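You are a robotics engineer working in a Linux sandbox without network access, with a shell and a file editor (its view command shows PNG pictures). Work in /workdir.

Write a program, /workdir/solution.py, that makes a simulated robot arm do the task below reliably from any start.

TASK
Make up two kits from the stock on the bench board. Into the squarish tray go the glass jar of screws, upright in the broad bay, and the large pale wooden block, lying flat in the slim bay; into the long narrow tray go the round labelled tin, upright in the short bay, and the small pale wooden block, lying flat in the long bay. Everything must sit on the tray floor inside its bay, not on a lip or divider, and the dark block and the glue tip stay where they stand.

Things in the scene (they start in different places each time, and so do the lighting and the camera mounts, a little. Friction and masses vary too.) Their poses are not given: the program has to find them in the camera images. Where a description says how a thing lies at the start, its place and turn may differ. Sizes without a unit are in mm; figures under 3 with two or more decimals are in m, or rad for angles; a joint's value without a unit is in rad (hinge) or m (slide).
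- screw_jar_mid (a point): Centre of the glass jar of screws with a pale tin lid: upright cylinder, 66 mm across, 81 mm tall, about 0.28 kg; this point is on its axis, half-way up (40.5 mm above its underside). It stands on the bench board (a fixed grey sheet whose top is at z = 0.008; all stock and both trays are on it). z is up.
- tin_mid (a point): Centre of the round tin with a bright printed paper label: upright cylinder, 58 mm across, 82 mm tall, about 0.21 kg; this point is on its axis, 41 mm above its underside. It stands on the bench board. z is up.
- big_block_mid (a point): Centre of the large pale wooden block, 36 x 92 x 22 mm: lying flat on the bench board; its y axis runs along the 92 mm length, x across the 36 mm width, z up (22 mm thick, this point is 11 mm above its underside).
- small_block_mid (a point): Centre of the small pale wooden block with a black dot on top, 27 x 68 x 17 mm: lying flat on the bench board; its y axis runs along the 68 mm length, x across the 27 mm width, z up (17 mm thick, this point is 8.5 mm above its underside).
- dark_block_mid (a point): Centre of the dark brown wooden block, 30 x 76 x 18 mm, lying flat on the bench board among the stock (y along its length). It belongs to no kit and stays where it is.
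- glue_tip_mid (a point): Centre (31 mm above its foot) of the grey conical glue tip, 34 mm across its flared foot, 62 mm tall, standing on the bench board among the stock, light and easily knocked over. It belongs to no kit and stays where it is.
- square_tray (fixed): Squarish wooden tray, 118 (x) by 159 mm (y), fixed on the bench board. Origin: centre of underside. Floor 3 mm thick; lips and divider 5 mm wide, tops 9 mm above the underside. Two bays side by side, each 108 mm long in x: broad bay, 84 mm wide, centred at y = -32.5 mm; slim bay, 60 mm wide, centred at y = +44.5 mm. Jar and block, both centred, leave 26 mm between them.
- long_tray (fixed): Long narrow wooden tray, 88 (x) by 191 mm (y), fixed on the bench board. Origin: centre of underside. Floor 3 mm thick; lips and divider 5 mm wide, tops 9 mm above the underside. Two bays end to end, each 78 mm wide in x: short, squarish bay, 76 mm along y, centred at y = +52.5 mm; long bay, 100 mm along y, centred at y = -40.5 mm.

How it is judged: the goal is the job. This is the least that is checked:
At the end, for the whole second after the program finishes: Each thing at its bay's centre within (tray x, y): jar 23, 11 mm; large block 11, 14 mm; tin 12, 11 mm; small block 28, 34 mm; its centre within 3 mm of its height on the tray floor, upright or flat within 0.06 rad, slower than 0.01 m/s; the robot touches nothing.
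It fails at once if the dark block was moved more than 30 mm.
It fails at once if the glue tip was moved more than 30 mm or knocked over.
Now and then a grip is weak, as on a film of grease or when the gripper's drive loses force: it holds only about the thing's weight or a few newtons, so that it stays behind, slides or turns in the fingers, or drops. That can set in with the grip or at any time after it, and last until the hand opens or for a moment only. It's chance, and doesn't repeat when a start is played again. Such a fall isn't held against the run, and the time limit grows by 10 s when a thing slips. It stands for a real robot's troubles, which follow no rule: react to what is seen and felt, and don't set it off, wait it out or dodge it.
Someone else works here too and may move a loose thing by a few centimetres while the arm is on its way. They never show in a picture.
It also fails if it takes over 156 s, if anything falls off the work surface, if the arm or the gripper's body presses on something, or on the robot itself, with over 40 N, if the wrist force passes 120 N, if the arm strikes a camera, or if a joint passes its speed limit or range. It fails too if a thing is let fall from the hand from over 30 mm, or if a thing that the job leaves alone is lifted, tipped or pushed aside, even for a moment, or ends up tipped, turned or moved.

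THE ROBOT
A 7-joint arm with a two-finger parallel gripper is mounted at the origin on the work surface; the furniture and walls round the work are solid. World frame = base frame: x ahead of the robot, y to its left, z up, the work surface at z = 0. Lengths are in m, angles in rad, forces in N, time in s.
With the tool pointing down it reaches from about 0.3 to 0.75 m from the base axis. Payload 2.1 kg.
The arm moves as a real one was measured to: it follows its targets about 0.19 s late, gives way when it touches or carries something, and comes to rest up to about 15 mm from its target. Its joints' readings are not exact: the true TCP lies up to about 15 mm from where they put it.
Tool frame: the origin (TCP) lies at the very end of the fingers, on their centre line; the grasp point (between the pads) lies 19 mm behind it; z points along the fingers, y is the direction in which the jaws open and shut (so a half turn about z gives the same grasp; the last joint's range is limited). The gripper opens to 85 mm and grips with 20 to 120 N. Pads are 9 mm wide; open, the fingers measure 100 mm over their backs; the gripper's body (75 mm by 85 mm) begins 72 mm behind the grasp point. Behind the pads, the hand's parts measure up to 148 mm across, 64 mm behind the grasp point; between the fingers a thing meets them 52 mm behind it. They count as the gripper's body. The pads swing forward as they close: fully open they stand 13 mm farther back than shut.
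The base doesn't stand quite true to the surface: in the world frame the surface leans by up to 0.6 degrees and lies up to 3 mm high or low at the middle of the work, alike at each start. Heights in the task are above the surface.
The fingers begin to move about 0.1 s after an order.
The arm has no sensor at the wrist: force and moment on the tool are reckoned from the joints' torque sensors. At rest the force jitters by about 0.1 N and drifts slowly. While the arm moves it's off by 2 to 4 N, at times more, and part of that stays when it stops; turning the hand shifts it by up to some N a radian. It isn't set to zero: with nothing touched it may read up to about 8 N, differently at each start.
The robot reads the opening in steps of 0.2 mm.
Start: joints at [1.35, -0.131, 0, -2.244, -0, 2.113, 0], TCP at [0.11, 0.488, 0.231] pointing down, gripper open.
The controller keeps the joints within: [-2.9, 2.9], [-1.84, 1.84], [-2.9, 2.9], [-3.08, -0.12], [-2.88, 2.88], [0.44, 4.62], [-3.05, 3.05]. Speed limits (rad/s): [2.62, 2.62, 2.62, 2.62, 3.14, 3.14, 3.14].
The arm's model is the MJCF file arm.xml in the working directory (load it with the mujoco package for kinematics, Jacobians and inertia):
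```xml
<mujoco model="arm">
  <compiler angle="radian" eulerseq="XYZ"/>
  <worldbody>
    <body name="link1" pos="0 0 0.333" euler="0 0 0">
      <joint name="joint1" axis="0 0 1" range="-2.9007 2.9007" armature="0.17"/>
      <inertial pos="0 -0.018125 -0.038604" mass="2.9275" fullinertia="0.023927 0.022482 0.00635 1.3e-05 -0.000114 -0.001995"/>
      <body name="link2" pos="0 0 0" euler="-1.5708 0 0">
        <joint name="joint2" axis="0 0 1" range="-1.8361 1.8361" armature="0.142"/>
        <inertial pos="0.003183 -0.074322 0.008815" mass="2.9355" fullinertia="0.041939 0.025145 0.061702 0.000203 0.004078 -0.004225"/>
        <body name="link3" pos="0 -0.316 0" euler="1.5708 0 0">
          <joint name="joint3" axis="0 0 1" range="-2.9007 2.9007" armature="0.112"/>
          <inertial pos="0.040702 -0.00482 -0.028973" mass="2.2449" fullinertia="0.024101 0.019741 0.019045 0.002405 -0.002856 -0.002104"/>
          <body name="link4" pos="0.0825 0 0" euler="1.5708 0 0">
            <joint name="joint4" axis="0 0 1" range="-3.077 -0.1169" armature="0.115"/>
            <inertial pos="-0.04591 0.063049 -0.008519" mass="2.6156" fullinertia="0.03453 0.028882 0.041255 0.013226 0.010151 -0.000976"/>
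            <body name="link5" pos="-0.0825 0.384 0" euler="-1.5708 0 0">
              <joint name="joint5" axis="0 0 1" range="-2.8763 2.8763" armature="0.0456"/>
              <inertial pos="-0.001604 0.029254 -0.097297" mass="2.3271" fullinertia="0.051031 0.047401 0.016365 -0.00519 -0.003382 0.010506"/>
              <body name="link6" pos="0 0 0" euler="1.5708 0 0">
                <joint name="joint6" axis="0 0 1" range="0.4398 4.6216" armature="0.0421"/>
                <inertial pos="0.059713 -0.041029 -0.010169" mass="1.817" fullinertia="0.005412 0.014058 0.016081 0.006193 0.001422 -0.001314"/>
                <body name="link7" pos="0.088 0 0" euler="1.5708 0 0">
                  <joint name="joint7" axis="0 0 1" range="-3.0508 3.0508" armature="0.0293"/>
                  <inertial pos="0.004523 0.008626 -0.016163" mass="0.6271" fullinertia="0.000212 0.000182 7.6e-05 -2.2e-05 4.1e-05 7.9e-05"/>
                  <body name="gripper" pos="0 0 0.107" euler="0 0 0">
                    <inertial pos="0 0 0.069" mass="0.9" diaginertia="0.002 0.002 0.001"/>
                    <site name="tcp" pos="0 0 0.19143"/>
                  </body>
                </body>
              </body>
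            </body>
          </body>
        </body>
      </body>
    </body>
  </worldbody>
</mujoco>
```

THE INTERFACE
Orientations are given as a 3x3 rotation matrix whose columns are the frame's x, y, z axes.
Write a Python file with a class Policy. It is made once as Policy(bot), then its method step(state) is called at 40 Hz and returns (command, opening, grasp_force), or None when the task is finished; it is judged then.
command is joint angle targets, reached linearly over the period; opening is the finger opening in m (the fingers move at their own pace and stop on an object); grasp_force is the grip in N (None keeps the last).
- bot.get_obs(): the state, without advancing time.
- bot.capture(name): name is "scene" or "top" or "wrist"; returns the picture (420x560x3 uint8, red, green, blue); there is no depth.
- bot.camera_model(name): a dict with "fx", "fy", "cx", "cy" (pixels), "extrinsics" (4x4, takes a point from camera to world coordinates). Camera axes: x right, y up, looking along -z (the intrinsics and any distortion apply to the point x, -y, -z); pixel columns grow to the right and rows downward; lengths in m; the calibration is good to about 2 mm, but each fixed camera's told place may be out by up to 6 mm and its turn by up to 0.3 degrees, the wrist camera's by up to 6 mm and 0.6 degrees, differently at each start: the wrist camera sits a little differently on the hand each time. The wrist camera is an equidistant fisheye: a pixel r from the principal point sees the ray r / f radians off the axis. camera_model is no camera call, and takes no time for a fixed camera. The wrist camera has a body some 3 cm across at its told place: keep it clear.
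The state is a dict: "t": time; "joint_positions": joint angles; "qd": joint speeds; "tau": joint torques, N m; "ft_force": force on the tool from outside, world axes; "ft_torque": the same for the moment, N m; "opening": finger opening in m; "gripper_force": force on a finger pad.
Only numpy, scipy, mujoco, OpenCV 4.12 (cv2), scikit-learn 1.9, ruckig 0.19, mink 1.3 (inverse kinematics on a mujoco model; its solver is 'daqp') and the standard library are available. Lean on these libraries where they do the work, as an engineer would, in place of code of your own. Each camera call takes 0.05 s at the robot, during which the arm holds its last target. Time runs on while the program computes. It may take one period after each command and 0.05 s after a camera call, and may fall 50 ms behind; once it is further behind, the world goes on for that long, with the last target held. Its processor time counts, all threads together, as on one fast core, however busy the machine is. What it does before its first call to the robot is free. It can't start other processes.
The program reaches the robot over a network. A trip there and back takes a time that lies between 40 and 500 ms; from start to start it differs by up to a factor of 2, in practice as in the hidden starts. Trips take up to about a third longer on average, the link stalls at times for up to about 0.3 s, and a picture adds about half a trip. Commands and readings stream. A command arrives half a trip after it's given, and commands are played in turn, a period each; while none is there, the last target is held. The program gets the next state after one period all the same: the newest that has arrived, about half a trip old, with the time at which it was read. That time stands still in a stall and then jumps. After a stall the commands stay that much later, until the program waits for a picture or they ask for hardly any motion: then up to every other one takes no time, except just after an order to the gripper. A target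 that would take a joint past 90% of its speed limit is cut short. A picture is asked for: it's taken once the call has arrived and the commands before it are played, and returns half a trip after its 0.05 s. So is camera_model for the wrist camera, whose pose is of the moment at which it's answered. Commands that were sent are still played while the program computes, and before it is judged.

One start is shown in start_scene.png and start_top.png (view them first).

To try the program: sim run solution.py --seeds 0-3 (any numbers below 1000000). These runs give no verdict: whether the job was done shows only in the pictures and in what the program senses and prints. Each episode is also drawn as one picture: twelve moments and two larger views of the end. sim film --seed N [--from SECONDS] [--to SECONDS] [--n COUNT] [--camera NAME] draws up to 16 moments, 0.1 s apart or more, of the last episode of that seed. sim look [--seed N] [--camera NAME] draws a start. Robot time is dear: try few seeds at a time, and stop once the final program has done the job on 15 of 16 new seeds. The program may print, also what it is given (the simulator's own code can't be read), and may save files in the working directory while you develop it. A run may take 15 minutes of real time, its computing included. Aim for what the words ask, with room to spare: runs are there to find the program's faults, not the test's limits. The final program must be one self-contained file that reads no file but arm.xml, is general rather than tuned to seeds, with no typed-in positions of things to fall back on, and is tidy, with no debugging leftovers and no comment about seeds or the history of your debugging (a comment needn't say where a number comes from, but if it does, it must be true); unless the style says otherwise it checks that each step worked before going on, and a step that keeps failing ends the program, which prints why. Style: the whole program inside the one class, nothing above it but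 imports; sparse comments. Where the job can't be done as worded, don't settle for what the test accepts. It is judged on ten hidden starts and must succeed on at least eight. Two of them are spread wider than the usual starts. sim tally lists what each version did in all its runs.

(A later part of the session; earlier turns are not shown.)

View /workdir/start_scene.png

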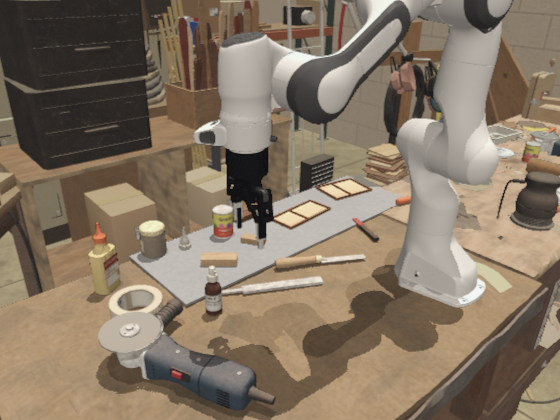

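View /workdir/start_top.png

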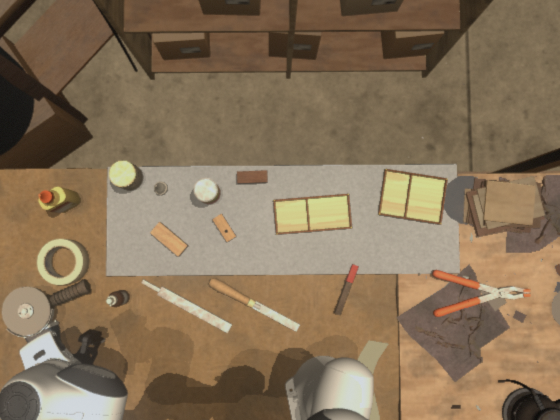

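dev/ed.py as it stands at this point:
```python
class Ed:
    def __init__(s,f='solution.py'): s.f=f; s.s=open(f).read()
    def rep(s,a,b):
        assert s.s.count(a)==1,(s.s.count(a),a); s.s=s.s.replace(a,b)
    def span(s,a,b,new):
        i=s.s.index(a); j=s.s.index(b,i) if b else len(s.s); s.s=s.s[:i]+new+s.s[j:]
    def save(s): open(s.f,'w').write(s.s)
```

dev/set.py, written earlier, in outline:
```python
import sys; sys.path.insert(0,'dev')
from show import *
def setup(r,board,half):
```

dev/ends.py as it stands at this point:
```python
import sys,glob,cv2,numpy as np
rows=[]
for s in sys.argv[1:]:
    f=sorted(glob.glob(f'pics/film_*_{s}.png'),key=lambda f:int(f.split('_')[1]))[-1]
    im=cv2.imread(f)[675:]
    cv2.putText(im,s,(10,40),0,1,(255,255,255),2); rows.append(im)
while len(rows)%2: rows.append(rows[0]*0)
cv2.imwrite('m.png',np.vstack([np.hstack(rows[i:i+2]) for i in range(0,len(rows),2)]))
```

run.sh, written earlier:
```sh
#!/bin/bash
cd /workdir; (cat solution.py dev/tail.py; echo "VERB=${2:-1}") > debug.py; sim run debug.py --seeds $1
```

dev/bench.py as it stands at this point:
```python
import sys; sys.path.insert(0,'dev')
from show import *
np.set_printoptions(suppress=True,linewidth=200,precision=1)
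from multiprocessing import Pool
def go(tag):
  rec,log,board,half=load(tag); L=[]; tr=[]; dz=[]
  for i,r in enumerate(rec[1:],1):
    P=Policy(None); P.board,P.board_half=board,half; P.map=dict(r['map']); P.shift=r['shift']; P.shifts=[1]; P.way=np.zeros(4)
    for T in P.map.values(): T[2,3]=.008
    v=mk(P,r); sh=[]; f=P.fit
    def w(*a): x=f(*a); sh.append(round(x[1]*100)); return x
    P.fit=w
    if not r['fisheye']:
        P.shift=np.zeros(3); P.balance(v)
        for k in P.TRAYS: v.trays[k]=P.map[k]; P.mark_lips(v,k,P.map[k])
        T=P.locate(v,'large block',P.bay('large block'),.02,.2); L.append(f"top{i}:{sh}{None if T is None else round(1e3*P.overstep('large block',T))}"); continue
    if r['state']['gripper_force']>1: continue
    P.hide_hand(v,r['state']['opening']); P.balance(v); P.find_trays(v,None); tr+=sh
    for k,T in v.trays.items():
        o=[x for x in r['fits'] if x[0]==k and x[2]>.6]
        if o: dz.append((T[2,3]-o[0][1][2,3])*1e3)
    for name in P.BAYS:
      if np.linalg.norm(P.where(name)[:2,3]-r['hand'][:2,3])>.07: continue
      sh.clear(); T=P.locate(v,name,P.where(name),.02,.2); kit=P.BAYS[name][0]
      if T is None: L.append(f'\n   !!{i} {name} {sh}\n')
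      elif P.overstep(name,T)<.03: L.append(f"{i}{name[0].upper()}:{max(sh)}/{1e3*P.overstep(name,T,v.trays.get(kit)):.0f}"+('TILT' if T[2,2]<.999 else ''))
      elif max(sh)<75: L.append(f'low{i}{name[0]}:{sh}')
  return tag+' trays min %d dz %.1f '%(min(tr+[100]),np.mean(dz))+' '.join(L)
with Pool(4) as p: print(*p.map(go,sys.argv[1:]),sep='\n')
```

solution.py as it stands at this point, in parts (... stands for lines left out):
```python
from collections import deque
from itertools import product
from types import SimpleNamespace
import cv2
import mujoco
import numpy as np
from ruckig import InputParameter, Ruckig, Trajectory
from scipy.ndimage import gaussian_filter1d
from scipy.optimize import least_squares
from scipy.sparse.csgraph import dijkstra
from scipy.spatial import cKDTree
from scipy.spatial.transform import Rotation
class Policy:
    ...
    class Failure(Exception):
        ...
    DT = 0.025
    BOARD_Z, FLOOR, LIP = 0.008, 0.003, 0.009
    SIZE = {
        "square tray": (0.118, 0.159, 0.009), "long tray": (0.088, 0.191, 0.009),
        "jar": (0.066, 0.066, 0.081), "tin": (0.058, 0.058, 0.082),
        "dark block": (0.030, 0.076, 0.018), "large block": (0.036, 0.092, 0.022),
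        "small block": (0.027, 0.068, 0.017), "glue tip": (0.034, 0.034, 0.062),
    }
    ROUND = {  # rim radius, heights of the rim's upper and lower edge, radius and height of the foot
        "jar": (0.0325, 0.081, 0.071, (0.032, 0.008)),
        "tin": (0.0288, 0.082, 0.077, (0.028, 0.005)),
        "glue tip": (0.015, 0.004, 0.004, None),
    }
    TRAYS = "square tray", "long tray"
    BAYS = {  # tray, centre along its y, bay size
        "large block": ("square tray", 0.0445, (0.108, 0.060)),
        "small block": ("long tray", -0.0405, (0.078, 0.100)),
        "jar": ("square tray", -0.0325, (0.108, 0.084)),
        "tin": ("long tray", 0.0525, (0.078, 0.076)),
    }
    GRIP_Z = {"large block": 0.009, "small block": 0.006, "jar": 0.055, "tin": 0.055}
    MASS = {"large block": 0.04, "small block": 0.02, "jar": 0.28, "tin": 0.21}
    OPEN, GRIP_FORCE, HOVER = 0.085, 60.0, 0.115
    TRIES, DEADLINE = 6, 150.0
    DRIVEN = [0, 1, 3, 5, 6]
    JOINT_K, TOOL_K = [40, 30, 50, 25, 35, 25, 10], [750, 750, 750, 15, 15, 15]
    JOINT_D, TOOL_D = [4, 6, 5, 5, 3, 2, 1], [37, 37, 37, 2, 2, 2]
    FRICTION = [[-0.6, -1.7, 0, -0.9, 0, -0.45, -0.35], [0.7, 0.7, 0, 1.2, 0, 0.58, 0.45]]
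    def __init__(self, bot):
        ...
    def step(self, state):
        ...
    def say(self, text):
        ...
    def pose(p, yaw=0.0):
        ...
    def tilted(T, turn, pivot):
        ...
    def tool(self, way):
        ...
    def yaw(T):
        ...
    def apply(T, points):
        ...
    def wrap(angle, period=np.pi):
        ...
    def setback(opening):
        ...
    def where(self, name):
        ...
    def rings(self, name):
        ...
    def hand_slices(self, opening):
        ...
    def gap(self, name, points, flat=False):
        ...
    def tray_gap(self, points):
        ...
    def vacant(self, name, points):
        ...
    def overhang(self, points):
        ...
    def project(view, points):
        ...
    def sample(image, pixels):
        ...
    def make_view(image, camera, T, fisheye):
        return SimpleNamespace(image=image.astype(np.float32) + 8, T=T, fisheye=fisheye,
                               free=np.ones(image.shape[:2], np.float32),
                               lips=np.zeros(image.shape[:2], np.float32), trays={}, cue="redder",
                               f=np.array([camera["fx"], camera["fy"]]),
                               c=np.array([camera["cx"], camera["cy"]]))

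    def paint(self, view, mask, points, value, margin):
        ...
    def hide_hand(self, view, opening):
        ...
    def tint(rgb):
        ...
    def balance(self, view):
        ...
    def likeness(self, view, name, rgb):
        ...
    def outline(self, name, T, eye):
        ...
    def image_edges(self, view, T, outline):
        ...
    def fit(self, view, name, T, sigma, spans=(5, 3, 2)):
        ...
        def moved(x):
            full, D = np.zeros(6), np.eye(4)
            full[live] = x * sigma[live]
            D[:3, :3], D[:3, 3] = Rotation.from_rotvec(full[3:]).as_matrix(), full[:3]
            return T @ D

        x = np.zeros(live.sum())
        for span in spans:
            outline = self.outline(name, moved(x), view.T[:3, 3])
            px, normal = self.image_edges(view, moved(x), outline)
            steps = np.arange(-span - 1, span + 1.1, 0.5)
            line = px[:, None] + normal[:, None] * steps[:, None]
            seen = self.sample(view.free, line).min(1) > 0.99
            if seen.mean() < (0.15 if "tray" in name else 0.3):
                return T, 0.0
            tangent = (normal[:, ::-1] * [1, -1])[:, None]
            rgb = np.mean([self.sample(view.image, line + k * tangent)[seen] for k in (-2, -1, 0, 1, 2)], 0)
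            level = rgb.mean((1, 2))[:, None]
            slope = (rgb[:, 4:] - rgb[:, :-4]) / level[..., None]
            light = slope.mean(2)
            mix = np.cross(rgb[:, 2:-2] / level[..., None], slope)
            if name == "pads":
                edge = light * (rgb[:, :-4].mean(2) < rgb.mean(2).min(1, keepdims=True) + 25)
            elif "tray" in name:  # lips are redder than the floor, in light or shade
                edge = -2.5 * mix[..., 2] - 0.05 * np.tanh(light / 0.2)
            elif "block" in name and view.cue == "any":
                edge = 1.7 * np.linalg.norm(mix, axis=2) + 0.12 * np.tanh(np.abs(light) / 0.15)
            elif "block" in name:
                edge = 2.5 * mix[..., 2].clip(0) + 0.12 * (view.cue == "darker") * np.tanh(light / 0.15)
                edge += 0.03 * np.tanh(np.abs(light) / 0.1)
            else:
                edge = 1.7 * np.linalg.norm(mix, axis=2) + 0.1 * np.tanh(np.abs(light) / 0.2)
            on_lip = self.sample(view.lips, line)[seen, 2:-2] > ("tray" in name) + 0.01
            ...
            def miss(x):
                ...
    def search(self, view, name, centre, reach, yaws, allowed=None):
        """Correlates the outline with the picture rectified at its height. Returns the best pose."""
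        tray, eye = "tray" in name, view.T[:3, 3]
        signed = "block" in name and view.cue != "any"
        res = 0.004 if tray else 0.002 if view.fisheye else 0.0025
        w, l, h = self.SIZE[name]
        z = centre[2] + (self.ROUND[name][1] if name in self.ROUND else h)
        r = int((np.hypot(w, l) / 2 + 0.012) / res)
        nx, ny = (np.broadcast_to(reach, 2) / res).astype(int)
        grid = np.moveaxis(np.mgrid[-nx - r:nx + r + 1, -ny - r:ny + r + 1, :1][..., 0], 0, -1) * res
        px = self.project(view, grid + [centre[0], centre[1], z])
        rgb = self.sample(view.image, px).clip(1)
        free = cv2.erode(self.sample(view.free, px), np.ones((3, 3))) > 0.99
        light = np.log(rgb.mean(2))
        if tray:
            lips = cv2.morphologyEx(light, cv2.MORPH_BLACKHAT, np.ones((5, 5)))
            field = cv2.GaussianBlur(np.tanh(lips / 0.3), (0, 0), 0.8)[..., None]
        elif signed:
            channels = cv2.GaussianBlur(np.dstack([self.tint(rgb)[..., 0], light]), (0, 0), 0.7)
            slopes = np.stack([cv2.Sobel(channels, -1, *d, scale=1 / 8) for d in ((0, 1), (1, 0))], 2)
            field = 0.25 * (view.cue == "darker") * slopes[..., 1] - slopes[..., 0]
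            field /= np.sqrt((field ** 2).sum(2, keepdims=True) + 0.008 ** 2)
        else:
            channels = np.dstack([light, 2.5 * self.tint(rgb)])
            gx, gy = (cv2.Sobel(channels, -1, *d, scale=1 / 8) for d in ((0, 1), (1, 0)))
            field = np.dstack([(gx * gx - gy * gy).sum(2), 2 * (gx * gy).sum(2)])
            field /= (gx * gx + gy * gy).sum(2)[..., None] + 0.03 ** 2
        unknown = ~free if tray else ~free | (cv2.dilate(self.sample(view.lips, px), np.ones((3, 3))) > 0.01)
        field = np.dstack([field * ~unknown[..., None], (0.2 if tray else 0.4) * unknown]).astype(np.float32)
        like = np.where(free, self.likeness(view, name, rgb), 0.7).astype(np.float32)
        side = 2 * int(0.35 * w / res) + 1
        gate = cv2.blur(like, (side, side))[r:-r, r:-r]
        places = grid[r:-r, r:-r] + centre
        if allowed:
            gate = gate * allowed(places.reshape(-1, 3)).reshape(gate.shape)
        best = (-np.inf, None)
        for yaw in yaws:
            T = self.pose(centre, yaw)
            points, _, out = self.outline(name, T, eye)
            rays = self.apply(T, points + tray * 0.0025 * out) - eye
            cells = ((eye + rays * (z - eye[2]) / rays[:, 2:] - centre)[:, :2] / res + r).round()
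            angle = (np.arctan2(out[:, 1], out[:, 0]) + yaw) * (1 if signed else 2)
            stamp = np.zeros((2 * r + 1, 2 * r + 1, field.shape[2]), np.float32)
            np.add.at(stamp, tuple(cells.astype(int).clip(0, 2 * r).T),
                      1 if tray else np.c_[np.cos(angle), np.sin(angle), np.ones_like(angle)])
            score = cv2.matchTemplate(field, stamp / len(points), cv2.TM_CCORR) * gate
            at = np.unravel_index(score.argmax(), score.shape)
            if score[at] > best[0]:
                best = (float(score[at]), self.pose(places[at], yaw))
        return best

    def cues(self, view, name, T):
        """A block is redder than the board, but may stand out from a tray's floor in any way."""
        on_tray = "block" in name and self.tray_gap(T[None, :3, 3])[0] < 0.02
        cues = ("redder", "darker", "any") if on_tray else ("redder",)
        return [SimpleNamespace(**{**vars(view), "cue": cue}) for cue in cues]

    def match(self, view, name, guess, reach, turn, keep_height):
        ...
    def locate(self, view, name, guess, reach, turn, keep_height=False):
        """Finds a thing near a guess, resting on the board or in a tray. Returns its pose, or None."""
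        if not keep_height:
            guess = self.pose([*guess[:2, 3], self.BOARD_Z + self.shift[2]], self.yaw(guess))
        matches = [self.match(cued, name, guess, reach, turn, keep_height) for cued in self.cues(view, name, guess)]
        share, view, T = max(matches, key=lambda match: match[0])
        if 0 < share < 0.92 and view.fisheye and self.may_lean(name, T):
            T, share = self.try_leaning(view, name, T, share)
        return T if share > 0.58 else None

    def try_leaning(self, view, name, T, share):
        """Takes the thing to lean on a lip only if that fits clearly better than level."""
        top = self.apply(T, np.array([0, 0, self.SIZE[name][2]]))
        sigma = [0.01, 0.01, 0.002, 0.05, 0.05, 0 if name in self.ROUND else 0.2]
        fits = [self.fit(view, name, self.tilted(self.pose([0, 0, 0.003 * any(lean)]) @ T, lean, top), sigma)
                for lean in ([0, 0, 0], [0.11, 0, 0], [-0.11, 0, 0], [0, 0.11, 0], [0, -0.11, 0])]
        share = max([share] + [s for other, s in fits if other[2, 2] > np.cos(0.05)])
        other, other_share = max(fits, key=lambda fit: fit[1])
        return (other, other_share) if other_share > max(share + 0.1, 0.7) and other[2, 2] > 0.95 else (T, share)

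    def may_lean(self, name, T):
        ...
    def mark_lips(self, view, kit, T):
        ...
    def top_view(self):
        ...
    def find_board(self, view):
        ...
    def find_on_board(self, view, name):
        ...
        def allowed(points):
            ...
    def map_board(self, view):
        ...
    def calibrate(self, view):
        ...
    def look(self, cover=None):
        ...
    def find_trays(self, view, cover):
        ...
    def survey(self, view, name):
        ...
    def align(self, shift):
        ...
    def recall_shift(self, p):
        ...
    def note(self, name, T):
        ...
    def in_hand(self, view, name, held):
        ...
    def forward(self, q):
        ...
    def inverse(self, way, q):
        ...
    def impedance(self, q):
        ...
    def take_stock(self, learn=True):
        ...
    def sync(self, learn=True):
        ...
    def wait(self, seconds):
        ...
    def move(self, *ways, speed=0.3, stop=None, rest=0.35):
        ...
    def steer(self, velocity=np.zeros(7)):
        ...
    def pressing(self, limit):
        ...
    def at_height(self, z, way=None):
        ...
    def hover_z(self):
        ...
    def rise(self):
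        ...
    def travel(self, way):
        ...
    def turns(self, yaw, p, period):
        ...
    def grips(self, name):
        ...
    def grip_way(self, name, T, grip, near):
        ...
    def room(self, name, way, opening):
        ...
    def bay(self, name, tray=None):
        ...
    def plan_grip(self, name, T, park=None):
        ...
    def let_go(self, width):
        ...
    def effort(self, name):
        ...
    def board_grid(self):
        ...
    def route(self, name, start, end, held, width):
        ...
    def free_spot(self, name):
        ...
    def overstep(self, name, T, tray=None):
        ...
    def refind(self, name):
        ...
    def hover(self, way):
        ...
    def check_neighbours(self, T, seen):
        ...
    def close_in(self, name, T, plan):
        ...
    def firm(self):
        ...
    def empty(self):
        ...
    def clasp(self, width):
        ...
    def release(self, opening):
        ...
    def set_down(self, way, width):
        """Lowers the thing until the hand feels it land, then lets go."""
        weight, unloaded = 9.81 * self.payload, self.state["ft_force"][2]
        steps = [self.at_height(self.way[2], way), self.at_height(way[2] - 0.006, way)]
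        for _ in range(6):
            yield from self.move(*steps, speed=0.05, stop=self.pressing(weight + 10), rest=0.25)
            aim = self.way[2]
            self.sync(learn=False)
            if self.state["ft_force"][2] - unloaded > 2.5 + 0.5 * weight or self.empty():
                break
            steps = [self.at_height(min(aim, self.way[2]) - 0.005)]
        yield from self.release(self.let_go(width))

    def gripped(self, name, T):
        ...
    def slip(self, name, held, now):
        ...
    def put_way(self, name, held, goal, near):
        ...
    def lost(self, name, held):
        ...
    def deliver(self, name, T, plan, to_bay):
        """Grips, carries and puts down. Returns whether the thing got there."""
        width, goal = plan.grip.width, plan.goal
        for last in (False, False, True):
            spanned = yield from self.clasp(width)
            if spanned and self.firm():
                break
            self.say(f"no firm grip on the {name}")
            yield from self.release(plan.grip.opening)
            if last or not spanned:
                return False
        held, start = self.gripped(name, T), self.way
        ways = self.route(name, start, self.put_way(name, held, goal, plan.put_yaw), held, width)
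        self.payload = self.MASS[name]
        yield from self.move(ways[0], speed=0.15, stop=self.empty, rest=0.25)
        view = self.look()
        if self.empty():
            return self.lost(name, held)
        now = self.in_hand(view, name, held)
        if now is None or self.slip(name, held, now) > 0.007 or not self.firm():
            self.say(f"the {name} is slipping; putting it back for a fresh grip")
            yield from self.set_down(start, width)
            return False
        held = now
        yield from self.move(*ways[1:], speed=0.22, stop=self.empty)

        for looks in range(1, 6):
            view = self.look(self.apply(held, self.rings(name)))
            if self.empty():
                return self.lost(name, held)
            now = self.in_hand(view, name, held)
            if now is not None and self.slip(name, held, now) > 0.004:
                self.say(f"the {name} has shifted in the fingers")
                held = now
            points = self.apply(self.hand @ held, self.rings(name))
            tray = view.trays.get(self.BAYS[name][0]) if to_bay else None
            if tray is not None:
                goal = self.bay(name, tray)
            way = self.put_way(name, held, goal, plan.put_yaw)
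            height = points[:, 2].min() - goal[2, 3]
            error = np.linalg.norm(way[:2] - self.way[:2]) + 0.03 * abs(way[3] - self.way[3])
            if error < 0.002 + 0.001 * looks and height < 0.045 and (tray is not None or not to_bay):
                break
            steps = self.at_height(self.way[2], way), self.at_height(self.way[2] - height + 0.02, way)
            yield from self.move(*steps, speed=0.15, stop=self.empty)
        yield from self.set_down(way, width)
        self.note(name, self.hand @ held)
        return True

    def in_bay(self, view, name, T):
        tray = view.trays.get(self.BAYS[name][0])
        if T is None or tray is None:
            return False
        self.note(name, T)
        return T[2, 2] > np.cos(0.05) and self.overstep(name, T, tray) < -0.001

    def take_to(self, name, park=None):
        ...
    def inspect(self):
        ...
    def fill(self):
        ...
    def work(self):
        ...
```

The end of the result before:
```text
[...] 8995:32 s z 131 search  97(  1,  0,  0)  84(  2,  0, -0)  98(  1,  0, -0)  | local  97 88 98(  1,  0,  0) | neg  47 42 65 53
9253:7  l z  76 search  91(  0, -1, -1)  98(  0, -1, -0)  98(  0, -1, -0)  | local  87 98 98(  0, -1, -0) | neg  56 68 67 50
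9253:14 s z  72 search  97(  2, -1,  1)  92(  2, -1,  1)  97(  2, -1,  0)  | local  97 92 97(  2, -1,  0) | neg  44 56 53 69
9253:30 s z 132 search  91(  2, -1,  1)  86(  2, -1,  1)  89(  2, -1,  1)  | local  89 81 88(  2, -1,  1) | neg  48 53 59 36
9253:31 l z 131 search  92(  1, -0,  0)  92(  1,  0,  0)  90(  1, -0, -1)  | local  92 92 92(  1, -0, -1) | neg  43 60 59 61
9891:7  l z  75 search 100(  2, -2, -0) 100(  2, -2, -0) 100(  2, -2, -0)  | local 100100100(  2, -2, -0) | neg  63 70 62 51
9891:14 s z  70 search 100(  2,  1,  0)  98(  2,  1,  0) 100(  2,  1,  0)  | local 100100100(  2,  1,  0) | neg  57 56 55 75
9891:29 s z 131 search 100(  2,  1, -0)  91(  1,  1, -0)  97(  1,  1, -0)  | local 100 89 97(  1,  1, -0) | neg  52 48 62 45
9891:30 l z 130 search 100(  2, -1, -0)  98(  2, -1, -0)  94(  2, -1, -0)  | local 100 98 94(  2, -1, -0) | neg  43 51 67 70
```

```bash
cd /workdir && python - <<'E'
import sys; sys.path.insert(0,'dev')
from ed import Ed
e=Ed()
e.rep('trays={}, cue="redder",','trays={}, by_hue=True,')
e.rep('''            elif "block" in name and view.cue == "any":
                edge = 1.7 * np.linalg.norm(mix, axis=2) + 0.12 * np.tanh(np.abs(light) / 0.15)
            elif "block" in name:
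                edge = 2.5 * mix[..., 2].clip(0) + 0.12 * (view.cue == "darker") * np.tanh(light / 0.15)
                edge += 0.03 * np.tanh(np.abs(light) / 0.1)
            else:
                edge = 1.7 * np.linalg.norm(mix, axis=2) + 0.1 * np.tanh(np.abs(light) / 0.2)
''','''            elif "block" in name and view.by_hue:
                edge = 2.5 * mix[..., 2].clip(0) + 0.03 * np.tanh(np.abs(light) / 0.1)
            else:
                gain, knee = (0.12, 0.15) if "block" in name else (0.1, 0.2)
                edge = 1.7 * np.linalg.norm(mix, axis=2) + gain * np.tanh(np.abs(light) / knee)
''')
e.rep('signed = "block" in name and view.cue != "any"','by_hue = "block" in name and view.by_hue')
e.span('        elif signed:','            field /= np.sqrt((field','''        elif by_hue:
            red = cv2.GaussianBlur(self.tint(rgb)[..., 0], (0, 0), 0.7)
            field = np.dstack([cv2.Sobel(red, -1, *d, scale=-1 / 8) for d in ((0, 1), (1, 0))])
''')
e.rep('(1 if signed else 2)','(1 if by_hue else 2)')
e.rep('''        cues = ("redder", "darker", "any") if on_tray else ("redder",)
        return [SimpleNamespace(**{**vars(view), "cue": cue}) for cue in cues]''','''        return [view, SimpleNamespace(**{**vars(view), "by_hue": False})] if on_tray else [view]''')
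e.rep('''        return T if share > 0.58 else None
''','''        strayed = name in self.BAYS and self.overstep(name, guess) < -0.001 < self.overstep(name, T)
        return T if share > (0.78 if strayed else 0.58) else None
''')
e.save()
E
python dev/bench.py 1312 1504 1917 2260 251 397 451 5493 6000 6702 7036 785 8005 8959 8995 9253 9891; tail -5 <(python dev/vt.py)
```

```text
1312 trays min 91 dz 0.0 8L:100/-7 15S:100/-15 21J:97/-8 28T:99/-8 29S:100/-15 29T:100/-7 30L:100/-7 30J:96/-8
1504 trays min 0 dz 0.0 11L:98/-5 19S:100/-14 26J:99/-8 33T:100/-7 34S:100/-13 34T:100/-7 35L:98/-5 35J:100/-8
1917 trays min 69 dz 2.2 7L:95/-4 14S:100/-15 21J:98/-9 29T:100/-5 30S:100/-15 30T:100/-4 31L:100/-5 31J:100/-8
2260 trays min 87 dz 0.3 9L:100/-6 15S:100/-16 22J:95/-9 29T:96/-7 30S:100/-16 30T:100/-7 31L:100/-6 31J:96/-8
251 trays min 81 dz 0.0 7L:98/-8 15S:100/-15 22J:97/-8 29T:100/-8 30S:97/-15 30T:100/-6 31L:85/-8 31J:98/-8
397 trays min 79 dz 0.0 10L:100/-8 17S:100/-15 24J:94/-8 30T:100/-9 31S:100/-15 31T:100/-8 32L:100/-8 32J:99/-8
451 trays min 80 dz 0.0 6L:94/-4 13S:100/-15 20J:100/-7 27T:100/-7 
   !!28 small block [45, 55]
 28T:100/-7 
   !!29 large block [70, 58, 67, 62, 75, 72, 77]
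 29J:100/-7 30S:88/-15
5493 trays min 72 dz 0.0 9L:89/-4 10L:83/-4TILT 11L:98/-3 12L:93/-2 13L:91/-3 
   !!14 large block [8, 30, 33, 29, 26, 31, 31]
 low15l:[31, 64, 66, 68, 66, 68, 71] 16L:76/-5TILT 17L:95/-2 18L:86/-3 19L:97/-2
6000 trays min 84 dz 0.0 9L:93/-6 17S:100/-16 24J:100/-9 30T:100/-9 31S:100/-15 31T:100/-9 32L:94/-6 32J:100/-9
6702 trays min 84 dz 0.0 7L:93/-4 14S:100/-15 21J:92/-7 27T:97/-7 28S:86/-15 28T:100/-6 29L:94/-5 29J:97/-7
7036 trays min 83 dz -0.6 6L:100/-6 13S:100/-15 19T:100/-8 26J:99/-8 27L:100/-5 27J:99/-8 28S:100/-15 28T:100/-8
785 trays min 78 dz -0.4 8L:100/-7 16S:100/-15 22J:100/-8 28T:95/-8 29S:100/-15 29T:100/-8 30L:96/-7 30J:99/-7
8005 trays min 84 dz 0.6 8L:100/-5 14S:100/-15 21J:98/-9 28T:100/-5 29S:100/-15 29T:100/-5 30L:100/-5 30J:99/-9
8959 trays min 84 dz 1.0 7L:100/-7 22S:95/-16 29J:98/-8 36T:99/-9 37S:100/-16 37T:100/-9 38L:100/-7 38J:98/-9
8995 trays min 80 dz 0.0 8L:98/-6 15S:100/-16 22T:100/-7 30J:96/-9 31L:94/-6 31J:99/-9 32S:97/-16 32T:100/-6
9253 trays min 0 dz -0.1 7L:98/-7 14S:97/-15 22J:97/-8 29T:100/-8 30S:91/-15 30T:100/-8 31L:92/-8 31J:99/-9
9891 trays min 81 dz 0.3 7L:100/-6 14S:100/-15 21J:96/-8 28T:100/-7 29S:100/-15 29T:100/-7 30L:100/-6 30J:100/-8
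31 1.76 [0.458 0.142] [0.7  0.66 0.89 0.83 0.99 0.99 0.98 0.86]  [-0.08  0.09] [-0.06  0.01] [0.19 0.31] [0.31 0.25]
32 1.92 [0.458 0.142] [0.64 0.63 0.87 0.78 0.95 0.96 0.98 0.93]  [-0.06  0.12] [-0.06  0.02] [0.15 0.32] [0.31 0.27]
33 1.98 [0.1405 0.459 ] [0.68 0.64 0.95 0.78 0.99 0.98 0.99 0.72]  [-0.   0.1] [ 0.01 -0.02] [0.2  0.26] [0.34 0.21]
34 2.15 [0.143  0.4643] [0.66 0.59 0.94 0.74 0.97 0.98 0.98 0.8 ]  [-0.11  0.08] [-0.09  0.  ] [0.16 0.25] [0.22 0.16]
35 1.67 [0.46  0.144] [0.56 0.56 0.94 0.85 0.98 0.99 0.98 0.77]  [-0.04  0.08] [ 0.   -0.02] [0.21 0.23] [0.27 0.13]
```

```bash
cd /workdir && python - <<'E'
import sys; sys.path.insert(0,'dev')
from ed import Ed
e=Ed()
e.rep('''        """Takes the thing to lean on a lip only if that fits clearly better than level."""''','''        """Takes the thing to lean only if it then reaches a lip and fits clearly better than level."""''')
e.rep('''        return (other, other_share) if other_share > max(share + 0.1, 0.7) and other[2, 2] > 0.95 else (T, share)
''','''        possible = other[2, 2] > 0.95 and self.overstep(name, other) > -0.001
        return (other, other_share) if possible and other_share > max(share + 0.1, 0.7) else (T, share)
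''')
e.rep('''        tray = view.trays.get(self.BAYS[name][0])
        if T is None or tray is None:
            return False
        self.note(name, T)
        return T[2, 2] > np.cos(0.05) and self.overstep(name, T, tray) < -0.001
''','''        if T is None:
            return False
        self.note(name, T)
        return T[2, 2] > np.cos(0.05) and self.overstep(name, T, view.trays.get(self.BAYS[name][0])) < -0.001
''')
e.rep('''        weight, unloaded = 9.81 * self.payload, self.state["ft_force"][2]
''','''        weight, unloaded = 9.81 * self.payload, self.state["ft_force"][2]
        way = way - np.r_[0.002 * way[:2] / np.hypot(*way[:2]), 0, 0]  # the arm creeps outward as it presses
''')
e.save()
E
python dev/bench.py 451 5493 1917; dev/run.sh 207 0;  f=$(ls -t dev/log_* | head -1); echo $f; grep -n "tray\|look#" $f | tail -22
```

```text
451 trays min 80 dz 0.0 6L:94/-4 13S:100/-15 20J:100/-7 27T:100/-7 
   !!28 small block [45, 55]
 28T:100/-7 
   !!29 large block [70, 58, 67, 62, 75, 72, 77]
 29J:100/-7 30S:88/-15
5493 trays min 72 dz 0.0 9L:89/-4 10L:83/-4 11L:98/-3 12L:93/-2 13L:91/-3 
   !!14 large block [8, 30, 33, 29, 26, 31, 31]
 low15l:[31, 64, 66, 68, 66, 68, 71] 16L:76/-4 17L:95/-2 18L:86/-3 19L:97/-2
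1917 trays min 69 dz 2.2 7L:95/-4 14S:100/-15 21J:98/-9 29T:100/-5 30S:100/-15 30T:100/-4 31L:100/-5 31J:100/-8
seed 207: ran (80.78 s, 1.77 s of it while the program computed)
  peaks (forces smoothed over 0.04 s; joint_speed as a share of its limit): {'wrist_N': 13.75, 'joint_speed': 0.55}; upsets: ['screw_jar was moved 16 mm at 2.7 s']
  printed:
       cal True 1.0 [ -68.     4.9 -171.3] [ -63.9    2.  -171.3]
       overstep large block 462.3
       grip large block 0 0.036 0.058 yaw 1.78 0.03 gap 35 jar
       lift 38
       overstep large block -5.5
      22.9 s  the large block is in its bay
       overstep small block 173.0
       grip small block 0 0.027 0.049 yaw -0.08 -1.65 gap 81 jar
       lift 38
       overstep small block -15.1
      38.0 s  the small block is in its bay
       overstep jar 579.7
       grip jar 0 0.066 0.085 yaw -1.57 -1.54 gap 57 tin
       lift 38
       weak True 46.22 20.9 0.06482700000000001
       weak False 46.27 43.9 0.063126
       overstep jar -7.9
      55.5 s  the jar is in its bay
       overstep tin 323.7
       grip tin 0 0.058 0.08 yaw -1.18 0.31 gap 49 small block
       lift 38
       overstep tin -8.4
      73.2 s  the tin is in its bay
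       overstep tin -8.0
       overstep small block -14.8
       overstep jar -8.0
       overstep large block -6.9
      79.1 s  both kits are made up
    tag 5493 friction [[-0.79, -1.96, 0.0, -0.94, 0.0, -0.44, -0.35], [1.68, 0.12, 0.0, 1.89, 0.0, 0.72, 0.45]]
seed 207 drawn, picture: /workdir/pics/film_41_207.png
1 run
dev/log_5493.txt
69:   44.4 look#18 at [ 0.394  0.326  0.062 -1.571] err [ 0.6 -0.4 -0.1 -0.3] tilt [ 3. -5.] Fz -0.3 op 85.0 0
75:   46.6 look#19 at [ 0.396  0.328  0.1   -1.573] err [ 1.4  0.9 -1.5 -1.6] tilt [-4. -8.] Fz -3.9 op 62.0 74
78:         square tray [-5.2 -5.4  1.4] z 15.1 [0.99]
79:   51.1 look#20 at [ 0.487 -0.258  0.099 -1.539] err [ 1.2  2.8 -1.9 -0.4] tilt [-5. -6.] Fz -2.8 op 62.0 74
81:         square tray [0.8 1.2 0.2] z 15.3 [0.93]
82:   52.4 look#21 at [ 0.48  -0.268  0.087 -1.542] err [ 0.1 -0.4 -0.4 -3.9] tilt [-2. -8.] Fz -2.1 op 62.0 74
85:         square tray [-0.8 -0.4  0.2] z 15.4 [0.95]
86:   55.5 look#22 at [ 0.485 -0.266  0.118 -1.536] err [ 3.3 -1.   2.4 -0.5] tilt [-2. -6.] Fz -0.5 op 83.9 0
90:   59.3 look#23 at [ 0.524  0.366  0.131 -1.178] err [-2.3 -1.   0.2 -0.2] tilt [  5. -14.] Fz 0.4 op 85.0 0
93:   60.7 look#24 at [ 0.529  0.364  0.099 -1.181] err [ 0.8 -1.5 -1.  -3. ] tilt [ 10. -13.] Fz 0.6 op 79.9 0
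95:   62.3 look#25 at [ 0.528  0.365  0.061 -1.179] err [ 1.1 -1.8  0.  -0.6] tilt [ 11. -14.] Fz -0.1 op 79.9 0
100:   64.7 look#26 at [ 0.53   0.366  0.099 -1.179] err [ 0.9  1.2 -0.8 -0.9] tilt [  5. -16.] Fz -2.9 op 55.8 64
102:         long tray [-0.5  0.4 -1.1] z 12.3 [0.76]
103:   68.0 look#27 at [0.465 0.037 0.1   0.314] err [ 3.7 -1.5 -0.3 -0.9] tilt [3. 1.] Fz -3.1 op 55.8 64
105:         long tray [0.2 0.3 0.4] z 12.7 [0.79]
106:   69.2 look#28 at [0.461 0.04  0.088 0.316] err [-0.4  1.5  1.1  1.4] tilt [6. 1.] Fz -3.1 op 55.8 64
110:         long tray [-0.4 -0.7 -0.2] z 12.5 [0.8]
111:   73.2 look#29 at [0.464 0.04  0.112 0.315] err [ 3.   1.1  4.2 -0.1] tilt [6. 2.] Fz -1.4 op 76.0 0
115:         long tray [-0.8  0.1 -0.8] z 11.6 [0.85]
116:   75.8 look#30 at [0.458 0.006 0.127 1.49 ] err [ 2.2 -0.6 -0.1 -2.3] tilt [2. 3.] Fz -0.4 op 85.0 0
121:         square tray [-0.  -0.3  0.5] z 15.6 [0.98]
122:   79.1 look#31 at [ 0.477 -0.238  0.13  -1.538] err [-2.5  0.9  0.2  0.4] tilt [-5. -1.] Fz 0.4 op 85.0 0
```

```bash
cd /workdir && cat > dev/stress.py <<'E'
import sys; sys.path.insert(0,'dev')
from set import *
from multiprocessing import Pool
def go(tag):
  rec,log,board,half=load(tag); rng=np.random.default_rng(1); L=[]; n=0
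  for i in (len(rec)-2,len(rec)-1):
    r=rec[i]
    if not r['fisheye']: continue
    for k in range(8):
      P,v=setup(r,board,half)
      for m in P.BAYS: P.note(m,P.bay(m)@P.pose([*rng.normal(0,.002,2),0],rng.normal(0,.03)))
      P.shift=P.shift+rng.normal(0,.003,3)
      P.hide_hand(v,r['state']['opening']); P.balance(v); P.find_trays(v,None)
      for m in P.BAYS:
        if np.linalg.norm(P.bay(m)[:2,3]-r['hand'][:2,3])>.075: continue
        n+=1; T=P.locate(v,m,P.where(m),.015,.2)
        if P.BAYS[m][0] not in v.trays: L.append(f'{i}:notray')
        if not P.in_bay(v,m,T): L.append(f'{i}:{m[0]}'+('None' if T is None else f'{P.overstep(m,T)*1e3:.0f}/{T[2,2]:.3f}'))
  return f'{tag} {n} '+' '.join(L)
with Pool(4) as p: print(*p.map(go,TAGS),sep='\n')
E
python dev/stress.py
```

```text
1312 32 
1504 32 
1917 32 
2260 32 
251 32 
397 32 
451 24 
5493 32 
6000 32 
6702 32 
7036 32 
785 32 
8005 32 
8959 32 
8995 32 
9253 32 
9891 32
```

```bash
cd /workdir && awk 'length>120' solution.py; sim run solution.py --seeds 210-213 2>&1 | tee dev/final_c.txt; python dev/ends.py 210 211 212 213
```

View /workdir/m.png

```text
seed 210: ran (82.77 s, 2.48 s of it while the program computed)
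  peaks (forces smoothed over 0.04 s; joint_speed as a share of its limit): {'wrist_N': 14.71, 'joint_speed': 0.65}; upsets: ['screw_jar was moved 23 mm at 23.1 s']
  printed:
       9.5 s  no firm grip on the large block
      19.0 s  the large block is in its bay
      36.1 s  the small block is in its bay
      53.4 s  the jar is in its bay
      66.3 s  the tin has shifted in the fingers
      73.1 s  the tin is in its bay
      75.6 s  the tin needs another look
      81.2 s  the tin is in its bay
      81.2 s  both kits are made up
seed 211: ran (81.07 s, 1.97 s of it while the program computed)
  peaks (forces smoothed over 0.04 s; joint_speed as a share of its limit): {'wrist_N': 14.2, 'joint_speed': 0.62}; upsets: ['screw_jar was moved 22 mm at 6.3 s']
  printed:
      20.3 s  the large block is in its bay
      38.1 s  the small block is in its bay
      56.8 s  the jar is in its bay
      73.6 s  the tin is in its bay
      79.6 s  both kits are made up
seed 212: ran (85.53 s, 1.93 s of it while the program computed)
  peaks (forces smoothed over 0.04 s; joint_speed as a share of its limit): {'wrist_N': 14.19, 'joint_speed': 0.65}
  printed:
      21.0 s  the small block is in its bay
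      42.4 s  the large block is in its bay
      59.5 s  the jar is in its bay
      77.7 s  the tin is in its bay
      84.0 s  both kits are made up
seed 213: ran (82.84 s, 2.04 s of it while the program computed)
  peaks (forces smoothed over 0.04 s; joint_speed as a share of its limit): {'wrist_N': 12.47, 'joint_speed': 0.65}
  printed:
      15.7 s  the large block is in its bay
      33.0 s  the small block is in its bay
      48.6 s  the jar is in its bay
      56.9 s  the tin is slipping; putting it back for a fresh grip
      75.7 s  the tin is in its bay
      81.4 s  both kits are made up
seed 210 drawn, picture: /workdir/pics/film_45_210.png
seed 211 drawn, picture: /workdir/pics/film_45_211.png
seed 212 drawn, picture: /workdir/pics/film_45_212.png
seed 213 drawn, picture: /workdir/pics/film_45_213.png
4 run
```

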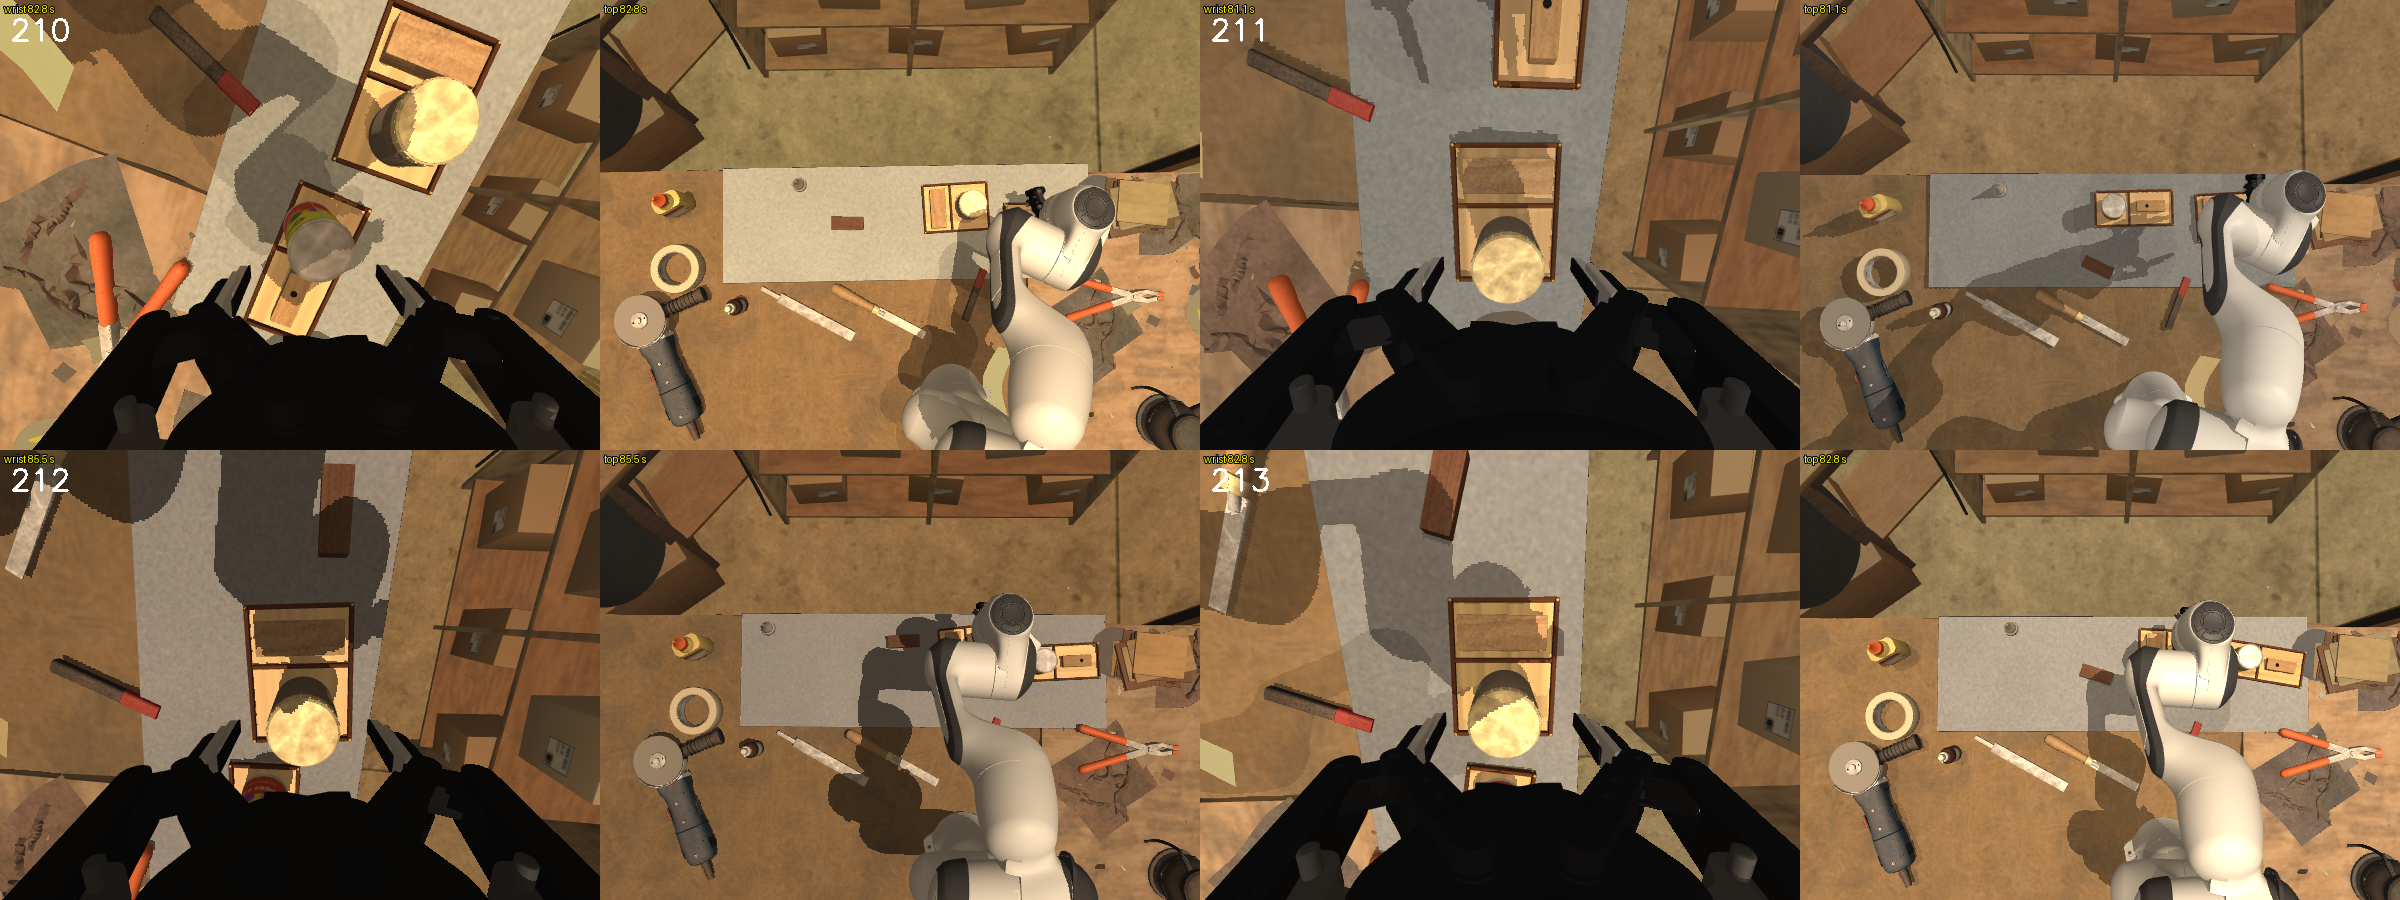

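```bash
cd /workdir && sim film --seed 210 --from 64 --to 82 --n 12 --camera wrist
```

```text
picture: /workdir/pics/part_0_210.png
```

View /workdir/pics/part_0_210.png

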